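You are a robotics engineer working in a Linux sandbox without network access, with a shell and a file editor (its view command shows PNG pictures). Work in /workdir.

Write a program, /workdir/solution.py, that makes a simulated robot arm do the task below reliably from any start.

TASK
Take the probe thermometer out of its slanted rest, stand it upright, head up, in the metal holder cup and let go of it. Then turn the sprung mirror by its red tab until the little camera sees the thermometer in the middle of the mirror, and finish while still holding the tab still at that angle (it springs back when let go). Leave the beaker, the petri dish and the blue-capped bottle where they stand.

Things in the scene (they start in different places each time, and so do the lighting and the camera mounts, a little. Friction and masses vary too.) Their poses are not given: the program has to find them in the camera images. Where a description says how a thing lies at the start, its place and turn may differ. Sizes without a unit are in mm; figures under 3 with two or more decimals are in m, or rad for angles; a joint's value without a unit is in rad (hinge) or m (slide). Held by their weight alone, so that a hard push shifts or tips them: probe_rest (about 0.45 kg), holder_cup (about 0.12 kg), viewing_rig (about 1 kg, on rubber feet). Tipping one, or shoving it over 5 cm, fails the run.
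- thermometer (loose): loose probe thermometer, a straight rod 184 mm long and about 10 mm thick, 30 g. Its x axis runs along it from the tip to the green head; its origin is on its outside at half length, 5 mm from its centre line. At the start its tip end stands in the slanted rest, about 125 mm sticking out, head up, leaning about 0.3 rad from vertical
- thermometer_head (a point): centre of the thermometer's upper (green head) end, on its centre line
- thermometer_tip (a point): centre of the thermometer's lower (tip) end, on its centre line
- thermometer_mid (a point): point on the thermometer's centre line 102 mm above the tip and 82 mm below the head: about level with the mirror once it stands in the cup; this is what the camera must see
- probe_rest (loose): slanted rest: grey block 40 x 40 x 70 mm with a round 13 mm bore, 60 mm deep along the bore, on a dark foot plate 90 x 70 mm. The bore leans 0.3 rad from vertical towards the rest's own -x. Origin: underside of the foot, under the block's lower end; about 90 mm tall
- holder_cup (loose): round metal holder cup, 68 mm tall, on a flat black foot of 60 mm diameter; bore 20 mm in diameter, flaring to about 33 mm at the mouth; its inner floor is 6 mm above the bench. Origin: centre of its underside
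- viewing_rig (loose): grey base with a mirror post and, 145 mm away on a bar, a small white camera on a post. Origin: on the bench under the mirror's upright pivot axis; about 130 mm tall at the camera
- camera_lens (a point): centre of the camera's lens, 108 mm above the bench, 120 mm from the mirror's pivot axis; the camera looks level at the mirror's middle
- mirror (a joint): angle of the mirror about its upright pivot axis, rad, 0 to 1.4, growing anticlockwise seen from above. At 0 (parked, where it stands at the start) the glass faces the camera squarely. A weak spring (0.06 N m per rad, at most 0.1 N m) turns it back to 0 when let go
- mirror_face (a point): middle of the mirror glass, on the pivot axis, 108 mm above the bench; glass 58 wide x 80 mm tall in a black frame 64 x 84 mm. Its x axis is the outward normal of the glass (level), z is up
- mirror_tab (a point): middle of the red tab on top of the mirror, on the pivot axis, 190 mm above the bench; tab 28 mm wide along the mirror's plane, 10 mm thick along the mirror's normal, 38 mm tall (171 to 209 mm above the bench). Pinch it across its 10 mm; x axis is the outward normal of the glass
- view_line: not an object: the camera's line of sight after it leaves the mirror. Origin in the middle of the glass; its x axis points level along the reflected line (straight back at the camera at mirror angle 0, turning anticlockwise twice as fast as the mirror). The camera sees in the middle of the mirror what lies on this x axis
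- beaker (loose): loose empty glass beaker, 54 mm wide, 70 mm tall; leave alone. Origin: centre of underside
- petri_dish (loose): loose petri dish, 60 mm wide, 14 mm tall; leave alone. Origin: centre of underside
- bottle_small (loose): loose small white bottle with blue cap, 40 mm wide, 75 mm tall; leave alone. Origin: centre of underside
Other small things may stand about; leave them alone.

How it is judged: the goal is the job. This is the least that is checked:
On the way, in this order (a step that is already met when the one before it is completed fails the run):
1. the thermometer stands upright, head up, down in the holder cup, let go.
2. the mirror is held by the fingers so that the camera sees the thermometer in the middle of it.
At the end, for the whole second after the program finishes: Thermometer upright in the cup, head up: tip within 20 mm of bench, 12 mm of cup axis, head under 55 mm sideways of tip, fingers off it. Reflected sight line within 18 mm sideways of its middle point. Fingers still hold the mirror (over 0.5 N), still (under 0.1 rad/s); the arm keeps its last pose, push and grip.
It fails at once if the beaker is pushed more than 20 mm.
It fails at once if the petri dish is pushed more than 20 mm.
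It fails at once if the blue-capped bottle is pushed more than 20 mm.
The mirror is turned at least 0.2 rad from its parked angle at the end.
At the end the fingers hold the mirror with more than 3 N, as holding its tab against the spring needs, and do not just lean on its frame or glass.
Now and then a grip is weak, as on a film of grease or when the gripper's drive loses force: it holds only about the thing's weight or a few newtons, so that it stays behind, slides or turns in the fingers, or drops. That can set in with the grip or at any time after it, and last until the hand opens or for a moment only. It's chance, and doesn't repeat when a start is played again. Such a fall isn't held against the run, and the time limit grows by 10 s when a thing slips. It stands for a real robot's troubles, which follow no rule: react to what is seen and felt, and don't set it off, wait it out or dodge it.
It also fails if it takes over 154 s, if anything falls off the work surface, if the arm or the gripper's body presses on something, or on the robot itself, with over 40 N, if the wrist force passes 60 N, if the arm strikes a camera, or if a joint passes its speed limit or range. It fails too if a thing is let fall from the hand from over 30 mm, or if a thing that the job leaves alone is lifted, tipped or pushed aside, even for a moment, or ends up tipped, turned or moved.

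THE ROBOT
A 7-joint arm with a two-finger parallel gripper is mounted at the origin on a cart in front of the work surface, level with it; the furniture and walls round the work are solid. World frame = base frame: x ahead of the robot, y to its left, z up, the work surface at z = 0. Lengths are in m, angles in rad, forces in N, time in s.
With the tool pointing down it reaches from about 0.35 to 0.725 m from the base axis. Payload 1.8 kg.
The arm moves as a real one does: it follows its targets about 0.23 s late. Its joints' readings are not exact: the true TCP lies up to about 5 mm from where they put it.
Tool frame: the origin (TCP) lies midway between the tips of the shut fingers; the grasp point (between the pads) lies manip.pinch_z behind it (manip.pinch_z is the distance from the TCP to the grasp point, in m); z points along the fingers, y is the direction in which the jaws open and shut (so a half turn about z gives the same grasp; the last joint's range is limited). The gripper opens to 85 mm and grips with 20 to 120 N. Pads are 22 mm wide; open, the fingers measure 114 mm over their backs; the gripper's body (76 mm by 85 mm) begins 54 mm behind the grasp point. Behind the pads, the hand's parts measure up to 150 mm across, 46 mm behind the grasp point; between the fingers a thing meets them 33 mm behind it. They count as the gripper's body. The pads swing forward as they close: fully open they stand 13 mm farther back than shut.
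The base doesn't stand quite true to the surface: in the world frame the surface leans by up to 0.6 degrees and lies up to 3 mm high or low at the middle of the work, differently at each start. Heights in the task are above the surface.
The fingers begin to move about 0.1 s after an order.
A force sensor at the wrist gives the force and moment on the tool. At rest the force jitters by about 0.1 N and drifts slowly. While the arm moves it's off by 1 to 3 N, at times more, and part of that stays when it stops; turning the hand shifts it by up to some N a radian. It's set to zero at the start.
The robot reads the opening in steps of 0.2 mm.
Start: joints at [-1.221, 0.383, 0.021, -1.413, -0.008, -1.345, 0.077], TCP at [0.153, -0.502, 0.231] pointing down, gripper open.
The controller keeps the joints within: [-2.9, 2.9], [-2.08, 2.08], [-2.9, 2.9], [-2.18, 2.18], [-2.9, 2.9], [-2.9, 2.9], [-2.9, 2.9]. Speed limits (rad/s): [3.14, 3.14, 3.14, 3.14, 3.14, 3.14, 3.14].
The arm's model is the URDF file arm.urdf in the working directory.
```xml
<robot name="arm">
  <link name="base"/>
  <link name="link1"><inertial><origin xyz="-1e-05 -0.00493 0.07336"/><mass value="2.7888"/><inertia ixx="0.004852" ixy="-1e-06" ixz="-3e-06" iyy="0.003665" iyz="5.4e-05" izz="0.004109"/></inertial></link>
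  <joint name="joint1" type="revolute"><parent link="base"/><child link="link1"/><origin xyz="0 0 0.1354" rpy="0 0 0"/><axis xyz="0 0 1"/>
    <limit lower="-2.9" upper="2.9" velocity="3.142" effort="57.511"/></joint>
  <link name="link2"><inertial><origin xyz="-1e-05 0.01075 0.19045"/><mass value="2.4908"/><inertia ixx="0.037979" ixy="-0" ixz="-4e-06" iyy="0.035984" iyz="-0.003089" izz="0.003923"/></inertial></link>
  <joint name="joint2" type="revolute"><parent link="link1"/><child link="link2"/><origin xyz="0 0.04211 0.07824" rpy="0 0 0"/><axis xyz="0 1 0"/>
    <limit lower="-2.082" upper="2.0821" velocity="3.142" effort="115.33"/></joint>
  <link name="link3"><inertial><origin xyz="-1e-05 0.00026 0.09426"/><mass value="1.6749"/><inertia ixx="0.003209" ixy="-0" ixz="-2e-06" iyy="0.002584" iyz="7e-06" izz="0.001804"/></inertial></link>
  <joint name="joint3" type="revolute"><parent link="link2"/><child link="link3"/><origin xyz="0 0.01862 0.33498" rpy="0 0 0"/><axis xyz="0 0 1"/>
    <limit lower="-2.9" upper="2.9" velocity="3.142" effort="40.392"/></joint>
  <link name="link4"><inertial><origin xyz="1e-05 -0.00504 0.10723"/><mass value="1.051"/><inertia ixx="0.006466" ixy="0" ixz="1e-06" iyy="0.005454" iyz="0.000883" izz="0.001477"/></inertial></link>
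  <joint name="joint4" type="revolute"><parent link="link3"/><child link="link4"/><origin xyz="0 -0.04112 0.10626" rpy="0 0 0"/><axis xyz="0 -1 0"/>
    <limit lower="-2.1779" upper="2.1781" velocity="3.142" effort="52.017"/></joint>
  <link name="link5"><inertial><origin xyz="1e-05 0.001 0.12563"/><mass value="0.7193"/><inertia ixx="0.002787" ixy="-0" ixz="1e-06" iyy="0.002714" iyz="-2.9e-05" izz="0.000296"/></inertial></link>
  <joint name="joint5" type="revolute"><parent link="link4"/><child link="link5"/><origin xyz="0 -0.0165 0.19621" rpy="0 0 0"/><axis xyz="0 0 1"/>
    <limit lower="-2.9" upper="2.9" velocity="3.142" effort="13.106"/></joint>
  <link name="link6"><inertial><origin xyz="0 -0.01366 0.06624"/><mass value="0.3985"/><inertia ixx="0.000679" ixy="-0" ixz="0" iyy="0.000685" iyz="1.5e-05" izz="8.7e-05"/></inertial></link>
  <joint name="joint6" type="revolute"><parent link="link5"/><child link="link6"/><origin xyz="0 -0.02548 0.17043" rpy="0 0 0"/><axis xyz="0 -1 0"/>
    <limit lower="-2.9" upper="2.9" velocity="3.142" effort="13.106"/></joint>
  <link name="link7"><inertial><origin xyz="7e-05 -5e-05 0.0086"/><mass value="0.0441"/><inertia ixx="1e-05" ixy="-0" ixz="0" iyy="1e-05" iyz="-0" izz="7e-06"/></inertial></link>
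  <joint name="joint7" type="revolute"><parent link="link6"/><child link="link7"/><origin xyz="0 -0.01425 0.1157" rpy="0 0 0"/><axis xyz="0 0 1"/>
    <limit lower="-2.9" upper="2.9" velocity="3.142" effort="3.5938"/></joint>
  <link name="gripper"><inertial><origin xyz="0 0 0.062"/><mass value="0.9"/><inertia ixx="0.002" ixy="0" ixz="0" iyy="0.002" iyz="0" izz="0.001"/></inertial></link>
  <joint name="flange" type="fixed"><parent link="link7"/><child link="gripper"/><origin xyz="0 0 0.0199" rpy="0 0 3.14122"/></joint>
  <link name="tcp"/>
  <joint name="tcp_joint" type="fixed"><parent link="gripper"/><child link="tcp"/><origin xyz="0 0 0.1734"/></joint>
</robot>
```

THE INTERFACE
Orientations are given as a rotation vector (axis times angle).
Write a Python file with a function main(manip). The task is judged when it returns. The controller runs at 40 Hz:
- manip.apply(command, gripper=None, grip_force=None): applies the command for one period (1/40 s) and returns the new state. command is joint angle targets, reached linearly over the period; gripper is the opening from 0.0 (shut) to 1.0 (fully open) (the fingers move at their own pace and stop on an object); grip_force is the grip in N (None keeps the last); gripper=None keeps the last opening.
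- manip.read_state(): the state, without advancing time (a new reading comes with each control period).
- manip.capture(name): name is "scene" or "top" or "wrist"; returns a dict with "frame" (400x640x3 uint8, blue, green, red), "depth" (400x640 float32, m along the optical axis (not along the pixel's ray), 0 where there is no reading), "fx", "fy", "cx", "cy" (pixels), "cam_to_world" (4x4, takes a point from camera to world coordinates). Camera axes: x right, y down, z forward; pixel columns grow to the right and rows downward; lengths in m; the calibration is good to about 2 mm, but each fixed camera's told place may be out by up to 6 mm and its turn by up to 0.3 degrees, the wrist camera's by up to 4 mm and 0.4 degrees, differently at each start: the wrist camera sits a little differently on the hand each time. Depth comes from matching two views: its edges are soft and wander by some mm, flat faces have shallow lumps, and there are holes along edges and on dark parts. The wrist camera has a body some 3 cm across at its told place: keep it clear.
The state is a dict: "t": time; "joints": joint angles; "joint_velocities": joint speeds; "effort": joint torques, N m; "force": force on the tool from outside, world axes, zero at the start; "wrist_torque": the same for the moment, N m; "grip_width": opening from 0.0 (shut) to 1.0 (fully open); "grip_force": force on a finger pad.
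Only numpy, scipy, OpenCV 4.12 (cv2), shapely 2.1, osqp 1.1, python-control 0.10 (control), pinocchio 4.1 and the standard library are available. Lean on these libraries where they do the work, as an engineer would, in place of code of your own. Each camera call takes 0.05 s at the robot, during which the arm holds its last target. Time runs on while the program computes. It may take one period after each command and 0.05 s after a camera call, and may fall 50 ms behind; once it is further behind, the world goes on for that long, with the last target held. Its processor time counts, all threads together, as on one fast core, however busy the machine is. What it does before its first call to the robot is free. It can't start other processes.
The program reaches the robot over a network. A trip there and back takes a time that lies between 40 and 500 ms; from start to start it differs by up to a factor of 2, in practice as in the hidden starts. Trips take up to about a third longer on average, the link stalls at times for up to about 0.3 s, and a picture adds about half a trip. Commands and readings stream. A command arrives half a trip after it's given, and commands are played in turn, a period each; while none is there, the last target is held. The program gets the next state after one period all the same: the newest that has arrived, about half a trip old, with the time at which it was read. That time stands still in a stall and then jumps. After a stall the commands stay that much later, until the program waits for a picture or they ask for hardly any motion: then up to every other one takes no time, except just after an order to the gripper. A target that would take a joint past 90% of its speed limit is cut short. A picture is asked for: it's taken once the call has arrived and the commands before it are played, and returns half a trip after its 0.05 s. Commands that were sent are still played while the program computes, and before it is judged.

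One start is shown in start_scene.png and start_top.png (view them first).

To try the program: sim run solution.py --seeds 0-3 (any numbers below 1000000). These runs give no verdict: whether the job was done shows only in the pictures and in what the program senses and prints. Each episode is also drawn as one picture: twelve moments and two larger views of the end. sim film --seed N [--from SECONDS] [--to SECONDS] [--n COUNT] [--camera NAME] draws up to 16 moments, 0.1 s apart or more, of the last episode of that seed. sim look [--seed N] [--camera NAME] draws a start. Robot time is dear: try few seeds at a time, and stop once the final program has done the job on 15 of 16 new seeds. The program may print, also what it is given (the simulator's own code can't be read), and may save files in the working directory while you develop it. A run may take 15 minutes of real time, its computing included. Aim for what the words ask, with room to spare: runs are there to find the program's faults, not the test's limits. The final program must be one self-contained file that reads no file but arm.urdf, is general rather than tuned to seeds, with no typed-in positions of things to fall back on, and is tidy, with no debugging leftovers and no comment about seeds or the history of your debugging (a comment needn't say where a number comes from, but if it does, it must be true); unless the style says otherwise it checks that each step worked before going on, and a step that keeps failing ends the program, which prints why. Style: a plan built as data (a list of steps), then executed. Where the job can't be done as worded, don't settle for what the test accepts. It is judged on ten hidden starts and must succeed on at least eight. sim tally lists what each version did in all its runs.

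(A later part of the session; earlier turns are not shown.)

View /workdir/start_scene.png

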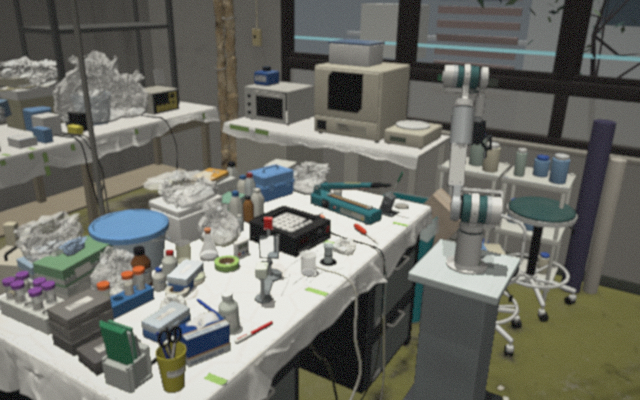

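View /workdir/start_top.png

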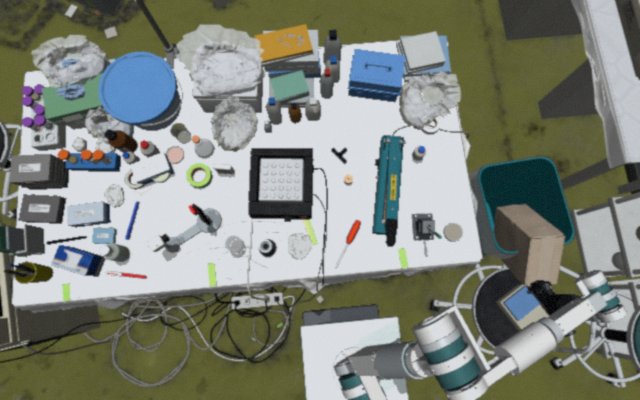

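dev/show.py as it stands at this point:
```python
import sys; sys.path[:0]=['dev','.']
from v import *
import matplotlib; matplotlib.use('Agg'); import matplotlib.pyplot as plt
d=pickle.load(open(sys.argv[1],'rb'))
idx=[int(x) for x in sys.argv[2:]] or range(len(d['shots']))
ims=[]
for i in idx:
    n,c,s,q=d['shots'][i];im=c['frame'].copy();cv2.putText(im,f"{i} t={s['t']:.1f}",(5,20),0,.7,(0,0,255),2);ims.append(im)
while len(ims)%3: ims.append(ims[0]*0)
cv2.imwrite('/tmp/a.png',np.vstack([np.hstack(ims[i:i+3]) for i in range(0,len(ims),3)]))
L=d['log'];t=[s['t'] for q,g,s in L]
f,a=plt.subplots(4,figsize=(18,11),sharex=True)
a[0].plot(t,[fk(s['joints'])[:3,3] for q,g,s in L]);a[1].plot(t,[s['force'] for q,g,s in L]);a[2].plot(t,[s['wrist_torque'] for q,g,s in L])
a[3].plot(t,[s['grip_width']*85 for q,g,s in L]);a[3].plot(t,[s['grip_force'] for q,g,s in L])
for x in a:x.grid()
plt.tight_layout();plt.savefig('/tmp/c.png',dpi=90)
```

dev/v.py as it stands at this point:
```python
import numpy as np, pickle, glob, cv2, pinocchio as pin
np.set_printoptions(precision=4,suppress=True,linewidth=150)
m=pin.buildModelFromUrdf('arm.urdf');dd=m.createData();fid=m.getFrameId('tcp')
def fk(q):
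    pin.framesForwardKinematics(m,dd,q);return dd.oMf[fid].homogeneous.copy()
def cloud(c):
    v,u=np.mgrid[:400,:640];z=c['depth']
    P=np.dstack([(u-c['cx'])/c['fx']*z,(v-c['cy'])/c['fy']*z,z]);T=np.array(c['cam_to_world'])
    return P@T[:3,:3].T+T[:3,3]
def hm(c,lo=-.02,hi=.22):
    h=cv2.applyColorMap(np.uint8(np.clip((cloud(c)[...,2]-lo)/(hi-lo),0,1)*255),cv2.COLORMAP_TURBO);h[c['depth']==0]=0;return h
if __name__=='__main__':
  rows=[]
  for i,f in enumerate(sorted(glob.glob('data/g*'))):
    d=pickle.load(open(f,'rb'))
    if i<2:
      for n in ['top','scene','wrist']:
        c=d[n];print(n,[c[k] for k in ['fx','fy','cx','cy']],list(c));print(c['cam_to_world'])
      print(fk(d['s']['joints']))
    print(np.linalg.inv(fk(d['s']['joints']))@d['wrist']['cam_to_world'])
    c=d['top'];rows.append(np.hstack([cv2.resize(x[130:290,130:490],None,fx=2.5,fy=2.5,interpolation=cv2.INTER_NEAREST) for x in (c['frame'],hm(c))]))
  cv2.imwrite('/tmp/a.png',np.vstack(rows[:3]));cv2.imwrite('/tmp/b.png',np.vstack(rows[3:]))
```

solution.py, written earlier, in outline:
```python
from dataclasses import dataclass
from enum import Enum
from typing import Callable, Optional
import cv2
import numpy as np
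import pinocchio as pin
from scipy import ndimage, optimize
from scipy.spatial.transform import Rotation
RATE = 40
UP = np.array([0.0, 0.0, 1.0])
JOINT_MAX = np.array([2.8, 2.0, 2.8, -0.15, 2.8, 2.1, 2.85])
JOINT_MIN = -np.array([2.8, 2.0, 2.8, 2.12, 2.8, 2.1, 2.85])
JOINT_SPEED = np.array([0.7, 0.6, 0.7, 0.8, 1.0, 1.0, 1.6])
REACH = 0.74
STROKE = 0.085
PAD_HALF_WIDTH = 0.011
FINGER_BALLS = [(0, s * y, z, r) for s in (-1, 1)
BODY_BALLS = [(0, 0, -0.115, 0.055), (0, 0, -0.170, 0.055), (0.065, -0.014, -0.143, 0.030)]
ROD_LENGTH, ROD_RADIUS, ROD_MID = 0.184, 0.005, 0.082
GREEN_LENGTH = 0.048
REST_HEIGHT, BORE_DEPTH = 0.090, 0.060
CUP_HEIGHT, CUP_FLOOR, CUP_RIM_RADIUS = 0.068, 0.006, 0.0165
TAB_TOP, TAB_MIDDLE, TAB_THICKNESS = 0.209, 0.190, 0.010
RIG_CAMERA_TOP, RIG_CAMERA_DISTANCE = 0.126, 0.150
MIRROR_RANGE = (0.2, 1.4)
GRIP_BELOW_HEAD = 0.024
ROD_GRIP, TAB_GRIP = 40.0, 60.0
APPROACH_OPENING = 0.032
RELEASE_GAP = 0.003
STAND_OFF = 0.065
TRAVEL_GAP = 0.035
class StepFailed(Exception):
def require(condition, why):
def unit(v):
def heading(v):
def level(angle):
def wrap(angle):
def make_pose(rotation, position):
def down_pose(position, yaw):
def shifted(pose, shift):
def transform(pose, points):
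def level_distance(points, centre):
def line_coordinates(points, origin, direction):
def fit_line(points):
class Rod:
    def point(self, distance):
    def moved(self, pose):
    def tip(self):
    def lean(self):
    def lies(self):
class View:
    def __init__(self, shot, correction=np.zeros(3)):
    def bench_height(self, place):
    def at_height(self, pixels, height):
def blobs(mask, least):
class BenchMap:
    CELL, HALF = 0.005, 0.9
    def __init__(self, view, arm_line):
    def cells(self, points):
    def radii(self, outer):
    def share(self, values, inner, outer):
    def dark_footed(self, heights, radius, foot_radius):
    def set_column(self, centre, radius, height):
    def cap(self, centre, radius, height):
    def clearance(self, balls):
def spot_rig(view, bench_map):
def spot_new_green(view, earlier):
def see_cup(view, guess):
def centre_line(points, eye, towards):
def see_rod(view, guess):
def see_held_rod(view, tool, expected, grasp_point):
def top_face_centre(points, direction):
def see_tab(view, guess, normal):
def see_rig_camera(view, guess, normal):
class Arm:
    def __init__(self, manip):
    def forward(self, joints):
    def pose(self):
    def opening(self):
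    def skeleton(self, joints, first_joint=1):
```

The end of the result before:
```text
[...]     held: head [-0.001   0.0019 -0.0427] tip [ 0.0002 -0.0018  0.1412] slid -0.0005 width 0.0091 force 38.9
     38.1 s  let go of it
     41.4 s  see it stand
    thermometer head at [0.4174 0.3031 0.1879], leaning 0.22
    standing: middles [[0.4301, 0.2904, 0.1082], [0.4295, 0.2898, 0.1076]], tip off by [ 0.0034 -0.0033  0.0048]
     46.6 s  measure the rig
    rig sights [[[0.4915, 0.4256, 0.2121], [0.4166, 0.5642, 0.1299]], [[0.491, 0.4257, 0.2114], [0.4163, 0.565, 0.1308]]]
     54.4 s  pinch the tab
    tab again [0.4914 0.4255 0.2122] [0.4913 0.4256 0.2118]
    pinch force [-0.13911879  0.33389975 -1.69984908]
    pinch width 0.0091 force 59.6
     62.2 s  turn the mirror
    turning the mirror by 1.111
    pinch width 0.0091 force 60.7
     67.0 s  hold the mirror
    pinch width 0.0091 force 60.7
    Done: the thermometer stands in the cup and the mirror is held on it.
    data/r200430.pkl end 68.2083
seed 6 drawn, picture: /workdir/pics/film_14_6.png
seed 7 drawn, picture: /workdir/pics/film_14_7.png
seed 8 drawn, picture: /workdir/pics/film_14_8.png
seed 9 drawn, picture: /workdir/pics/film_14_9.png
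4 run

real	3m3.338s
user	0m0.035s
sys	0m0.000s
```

```bash
cd /workdir; cat > dev/drop.py <<'E'
exec(open('/workdir/dev/rec.py').read().replace('def main(','def main0('))
import pinocchio as pin
class Drop(Rec):
    n=0; done=False
    def apply(s,q,gripper=None,grip_force=None):
        st=s.m.read_state()
        if not hasattr(s,'at'):
            s.at=[-0.38,0.0,0.3,-0.05][int(abs(s.shots[0][1]['cam_to_world'][0][3])*1e5)%4]; print('drop at q1',s.at)
        if not s.done and st['grip_force']>20 and q[0]>s.at and q[0]<0.6:
            s.done=True; s.n=12; gripper=0.2; print('INJECTED DROP',st['t'])
        elif s.n:
            s.n-=1
            if s.n==0: gripper=0.0
        return Rec.apply(s,q,gripper,grip_force)
def main(manip): main0(manip,Drop)
E
time sim run dev/drop.py --seeds 10-13 | cut -c1-200
```

```text
seed 10: ran (72.52 s, 0.66 s of it while the program computed)
  peaks (forces smoothed over 0.04 s; joint_speed as a share of its limit): {'wrist_N': 42.54, 'joint_speed': 0.52}
  printed:
      0.0 s  survey the bench
      0.0 s  measure the cup
    drop at q1 -0.05
    cup at [0.3954 0.2444 0.0034], camera offset [0.0026 0.0034 0.    ]
      9.6 s  find the thermometer
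    thermometer head at [ 0.4589 -0.3423  0.1977], leaning 0.37
     13.8 s  reach for it
    thermometer head at [ 0.4587 -0.3428  0.1978], leaning 0.37
     21.1 s  grip it
    held: head [-0.0005  0.0029 -0.0426] tip [ 0.0005 -0.0014  0.1413] slid 0.0000 width 0.0091 force 39.0
     22.3 s  ease it up
    held: head [-0.0015  0.003  -0.0415] tip [-0.0002  0.      0.1424] slid 0.0011 width 0.0091 force 39.0
     24.5 s  draw it out
    held: head [-0.0004  0.0015 -0.0434] tip [9.000e-04 1.000e-04 1.406e-01] slid -0.0018 width 0.0091 force 38.9
     27.1 s  carry it to the cup
    INJECTED DROP 29.2667
    'carry it to the cup' failed: the thermometer is not in the fingers
     35.0 s  find the thermometer
    thermometer head at [0.3642 0.2217 0.008 ], leaning 1.67
     36.9 s  reach for it
    thermometer head at [0.3639 0.2216 0.0082], leaning 1.68
    'reach for it' failed: the hand met something on its way
     47.7 s  find the thermometer
    thermometer head at [0.3639 0.2225 0.0079], leaning 1.67
     50.5 s  reach for it
    thermometer head at [0.3641 0.2214 0.0084], leaning 1.68
    'reach for it' failed: the hand met something on its way
     61.3 s  find the thermometer
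    thermometer head at [0.364  0.2223 0.0078], leaning 1.68
     64.1 s  reach for it
    thermometer head at [0.3642 0.2215 0.0085], leaning 1.68
    'reach for it' failed: the hand met something on its way
    Giving up: 'reach for it' keeps failing: the hand met something on its way
    data/r202442.pkl end 70.7167
seed 11: ran (95.45 s, 0.68 s of it while the program computed)
  peaks (forces smoothed over 0.04 s; joint_speed as a share of its limit): {'wrist_N': 2.5, 'joint_speed': 0.52}
  printed:
      0.0 s  survey the bench
      0.0 s  measure the cup
    drop at q1 0.0
    cup at [ 0.3928  0.2483 -0.0012], camera offset [ 0.0034 -0.0012  0.    ]
      9.6 s  find the thermometer
    thermometer head at [ 0.5731 -0.3163  0.1982], leaning 0.37
     13.8 s  reach for it
    thermometer head at [ 0.5728 -0.3153  0.1975], leaning 0.37
     21.3 s  grip it
    held: head [ 0.0013 -0.0005 -0.0444] tip [-0.0003  0.001   0.1396] slid -0.0017 width 0.0091 force 38.9
     22.5 s  ease it up
    held: head [ 0.0006  0.0007 -0.0434] tip [-0.0006  0.0006  0.1406] slid 0.0009 width 0.0091 force 38.9
     24.8 s  draw it out
    held: head [ 0.0002 -0.0007 -0.0439] tip [0.0014 0.0003 0.1401] slid -0.0005 width 0.0091 force 38.9
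     27.4 s  carry it to the cup
    INJECTED DROP 29.3833
    'carry it to the cup' failed: the thermometer is not in the fingers
     35.2 s  find the thermometer
    'find the thermometer' failed: the thermometer is not in view
     40.5 s  find the thermometer
    'find the thermometer' failed: the thermometer is not in view
     53.9 s  find the thermometer
    'find the thermometer' failed: the thermometer is not in view
     60.2 s  find the thermometer
    'find the thermometer' failed: the thermometer is not in view
     73.3 s  find the thermometer
    'find the thermometer' failed: the thermometer is not in view
     79.9 s  find the thermometer
    'find the thermometer' failed: the thermometer is not in view
    Giving up: 'find the thermometer' keeps failing: the thermometer is not in view
    data/r202815.pkl end 93.7917
seed 12: ran (66.18 s, 0.87 s of it while the program computed)
  peaks (forces smoothed over 0.04 s; joint_speed as a share of its limit): {'wrist_N': 8.22, 'joint_speed': 0.52}
  printed:
      0.0 s  survey the bench
      0.0 s  measure the cup
    drop at q1 -0.38
    'measure the cup' failed: the rim is not the cup's
      3.3 s  measure the cup
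    cup at [0.4119 0.1395 0.0069], camera offset [-0.0011  0.0011  0.    ]
     11.3 s  find the thermometer
    thermometer head at [ 0.402  -0.2498  0.2049], leaning 0.37
     15.0 s  reach for it
    thermometer head at [ 0.4006 -0.248   0.2045], leaning 0.37
     21.5 s  grip it
    INJECTED DROP 22.175
    held: head [-0.0002  0.0012 -0.0437] tip [0.0007 0.     0.1403] slid -0.0010 width 0.0091 force 38.9
     22.6 s  ease it up
    held: head [ 0.0006  0.0015 -0.044 ] tip [-0.0014  0.0009  0.14  ] slid -0.0003 width 0.0091 force 39.1
     24.5 s  draw it out
    held: head [ 0.      0.0008 -0.0441] tip [ 0.0009 -0.0002  0.1399] slid -0.0001 width 0.0091 force 39.1
     26.7 s  carry it to the cup
    held: head [-0.0003  0.0015 -0.0434] tip [ 0.0016 -0.0018  0.1405] slid 0.0006 width 0.0091 force 39.1
     31.0 s  lower it into the cup
    held: head [ 0.0003  0.0004 -0.0439] tip [ 0.0003 -0.      0.1401] slid -0.0005 width 0.0091 force 39.1
     37.0 s  let go of it
     40.0 s  see it stand
    thermometer head at [0.382  0.1598 0.1905], leaning 0.22
    standing: middles [[0.3978, 0.1493, 0.1115], [0.3962, 0.1504, 0.1094]], tip off by [ 0.0038 -0.0019  0.004 ]
     44.7 s  measure the rig
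    rig sights [[[0.501, 0.4237, 0.2152], [0.3976, 0.5412, 0.1329]], [[0.501, 0.4246, 0.215], [0.3974, 0.5412, 0.1328]]]
     52.0 s  pinch the tab
    tab again [0.5019 0.4235 0.2154] [0.501  0.4241 0.2151]
    pinch force [-0.02097994  0.56710466 -0.54148045]
    pinch width 0.0091 force 59.8
     58.9 s  turn the mirror
    turning the mirror by 1.028
    pinch width 0.0091 force 60.8
     63.5 s  hold the mirror
    pinch width 0.0091 force 60.8
    Done: the thermometer stands in the cup and the mirror is held on it.
    data/r202563.pkl end 64.5083
seed 13: ran (61.46 s, 0.7 s of it while the program computed)
  peaks (forces smoothed over 0.04 s; joint_speed as a share of its limit): {'wrist_N': 8.87, 'joint_speed': 0.52}
  printed:
      0.0 s  survey the bench
      0.0 s  measure the cup
    drop at q1 -0.38
    cup at [0.3657 0.2294 0.0077], camera offset [-0.0002 -0.0016  0.    ]
      8.8 s  find the thermometer
    thermometer head at [ 0.5786 -0.2817  0.2013], leaning 0.36
     12.3 s  reach for it
    thermometer head at [ 0.5772 -0.2801  0.2015], leaning 0.37
     18.7 s  grip it
    INJECTED DROP 19.275
    held: head [ 0.0001  0.0017 -0.0438] tip [-1.000e-04 -1.200e-03  1.402e-01] slid -0.0011 width 0.0091 force 38.9
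     19.6 s  ease it up
    held: head [-0.001  -0.0002 -0.043 ] tip [0.0009 0.0008 0.141 ] slid 0.0007 width 0.0091 force 39.0
     21.5 s  draw it out
    held: head [-0.0009  0.0002 -0.0434] tip [0.0019 0.0009 0.1405] slid -0.0004 width 0.0091 force 39.0
     23.9 s  carry it to the cup
    held: head [-0.0005  0.0006 -0.0433] tip [ 0.0031 -0.0007  0.1407] slid 0.0002 width 0.0091 force 39.0
     27.9 s  lower it into the cup
    held: head [-0.0011  0.0005 -0.043 ] tip [0.0016 0.     0.141 ] slid 0.0003 width 0.0091 force 39.0
     33.5 s  let go of it
     36.4 s  see it stand
    thermometer head at [0.3436 0.2572 0.1916], leaning 0.23
    standing: middles [[0.3552, 0.2423, 0.1116], [0.354, 0.2425, 0.1118]], tip off by [ 0.0025 -0.0054  0.0046]
     41.3 s  measure the rig
    rig sights [[[0.5152, 0.4072, 0.2165], [0.3963, 0.5101, 0.1356]], [[0.5147, 0.4074, 0.2159], [0.396, 0.5106, 0.1365]]]
     48.4 s  pinch the tab
    tab again [0.5162 0.4075 0.2165] [0.515  0.4073 0.2162]
    pinch force [ 0.19265222  0.2201556  -2.38875796]
    pinch width 0.0091 force 59.4
     55.0 s  turn the mirror
    turning the mirror by 0.757
    pinch width 0.0091 force 60.5
     58.9 s  hold the mirror
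    pinch width 0.0091 force 60.5
    Done: the thermometer stands in the cup and the mirror is held on it.
    data/r202585.pkl end 59.8333
seed 10 drawn, picture: /workdir/pics/film_18_10.png
seed 11 drawn, picture: /workdir/pics/film_18_11.png
seed 12 drawn, picture: /workdir/pics/film_18_12.png
seed 13 drawn, picture: /workdir/pics/film_18_13.png
4 run

real	3m31.802s
user	0m0.029s
sys	0m0.017s
```

```bash
cd /workdir; python3 dev/show.py data/r202815.pkl 8 9 10 11 12 13; cp /tmp/a.png /tmp/b.png;  python3 dev/show.py data/r202563.pkl 0 1 2; cp /tmp/a.png /tmp/d.png; python3 dev/show.py data/r202442.pkl 8 9 11
```

View /tmp/a.png

View /tmp/c.png

View /tmp/b.png

View /tmp/d.png

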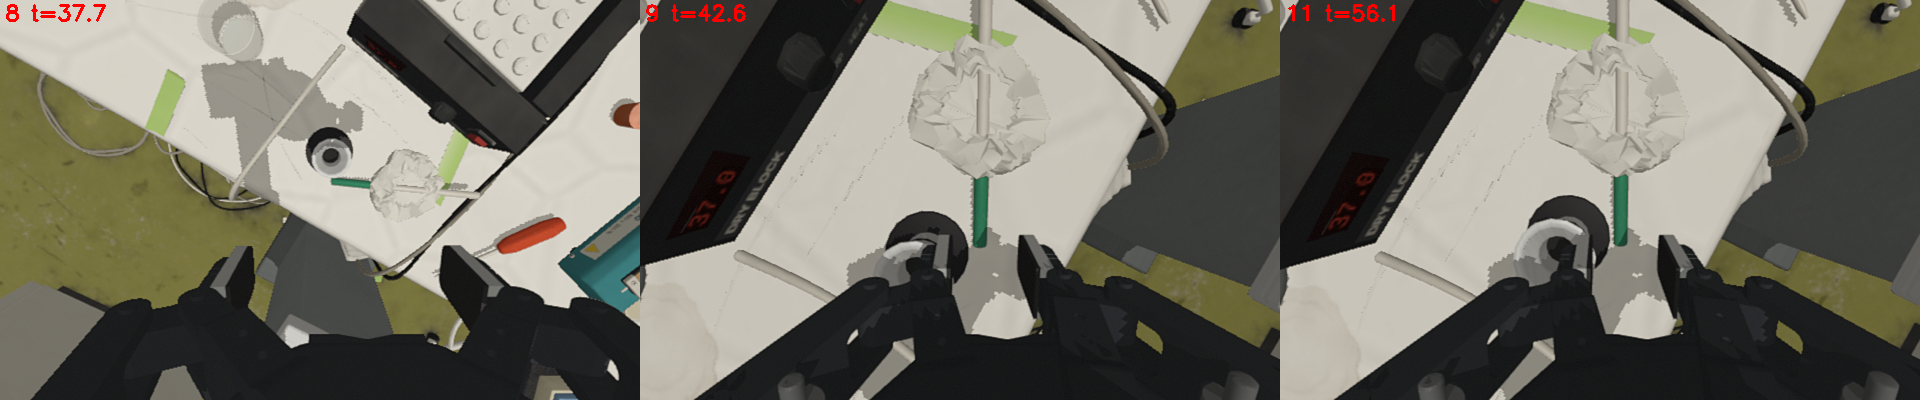

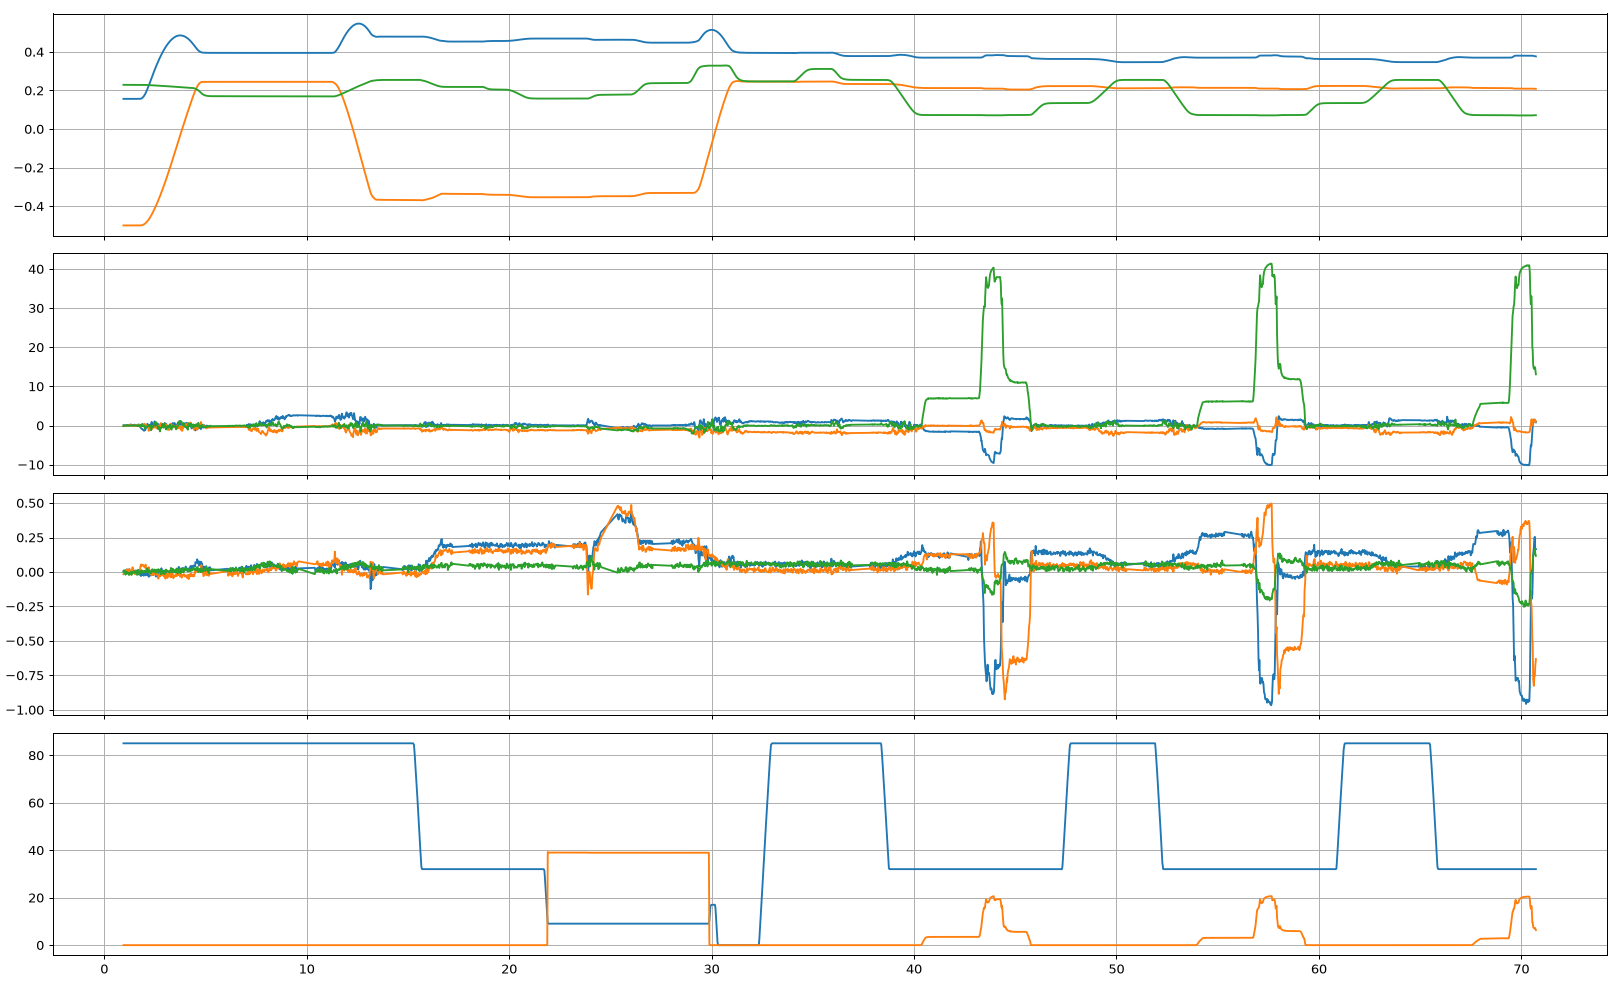

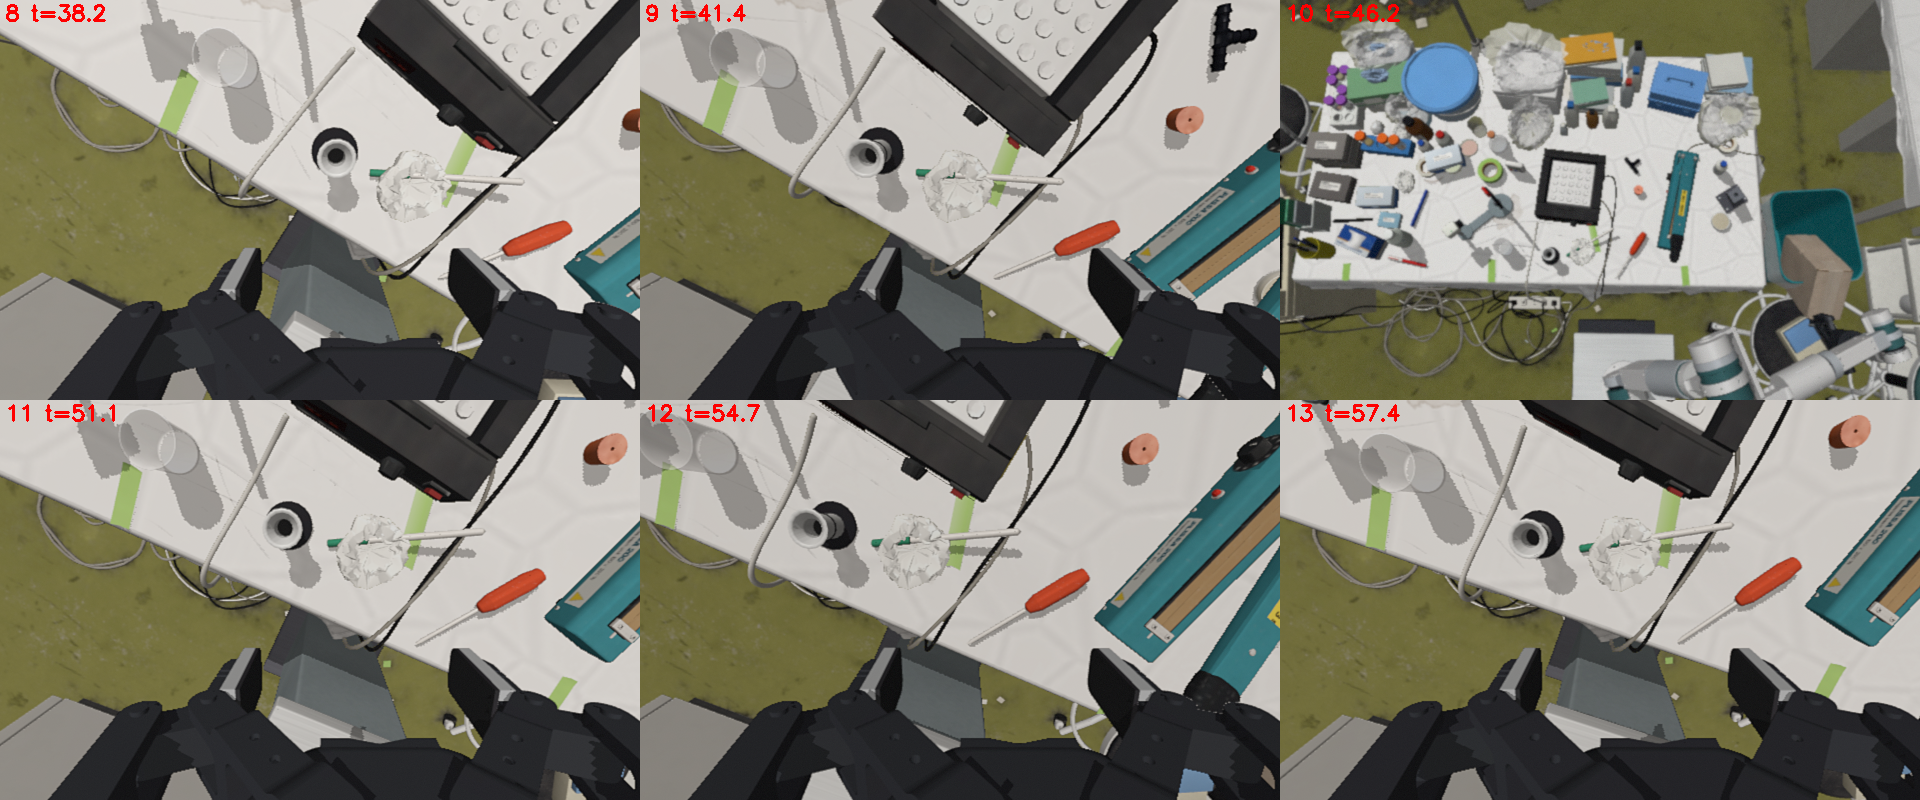

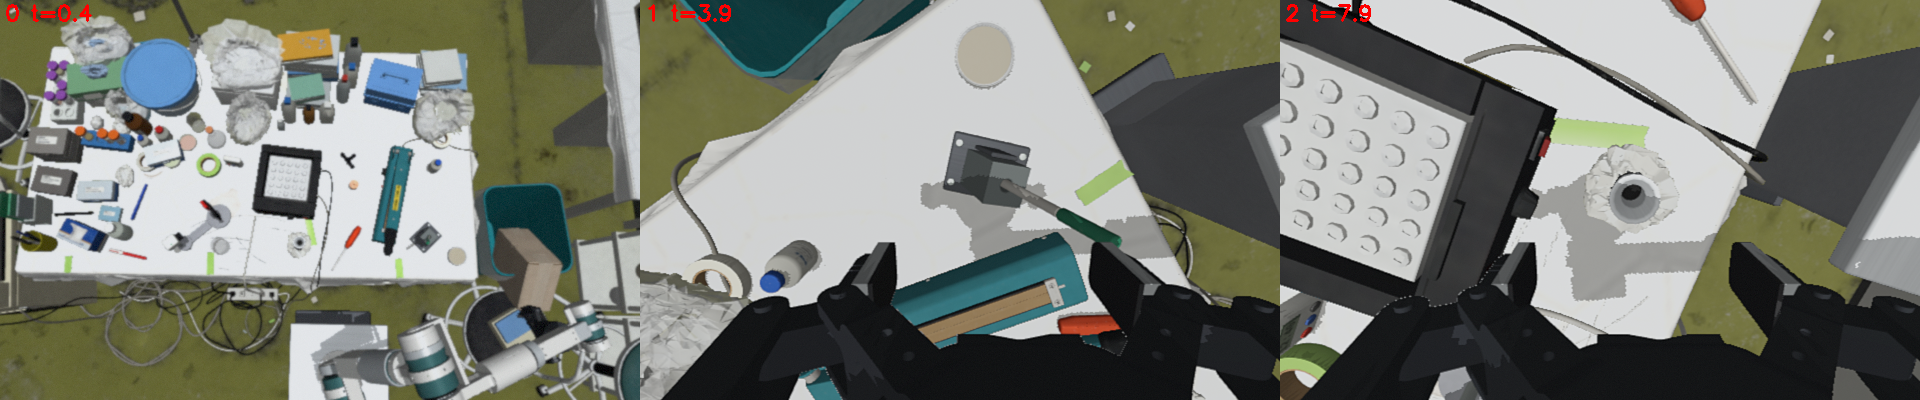

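```bash
cd /workdir; cat > dev/ver.py <<'E'
# offline check of the end state, from pictures only: rig bar direction, mirror frame direction, rod middle
import sys; sys.path[:0]=['dev','.']
from v import *
import solution as S
import matplotlib; matplotlib.use('Agg'); import matplotlib.pyplot as plt
fig,ax=plt.subplots(2,len(sys.argv)-1,figsize=(4.5*(len(sys.argv)-1),9),squeeze=False)
for n,f in enumerate(sys.argv[1:]):
    d=pickle.load(open(f,'rb'));c,s,q=d['shots'][-1][1:];T=fk(s['joints']);v=S.View(c);p=v.points;tcp=T[:3,3]
    b=v.bench_height(tcp);h=p[...,2]-b;r=S.level_distance(p,tcp)
    k=v.valid&(r<.2)&(h>.004)&(h<.02);ax[0,n].scatter(*((p[k]-tcp)@T[:3,:3])[:,:2].T,c=h[k],s=1)
    k=v.valid&(r<.05)&(h>.09)&(h<.215);ax[1,n].scatter(*((p[k]-tcp)@T[:3,:3])[:,:2].T,c=h[k],s=2)
for a in ax.flat:a.set_aspect('equal');a.grid()
plt.tight_layout();plt.savefig('/tmp/c.png',dpi=90)
E
python3 dev/ver.py data/r200298.pkl data/r200468.pkl data/r200463.pkl data/r200430.pkl
```

View /tmp/c.png

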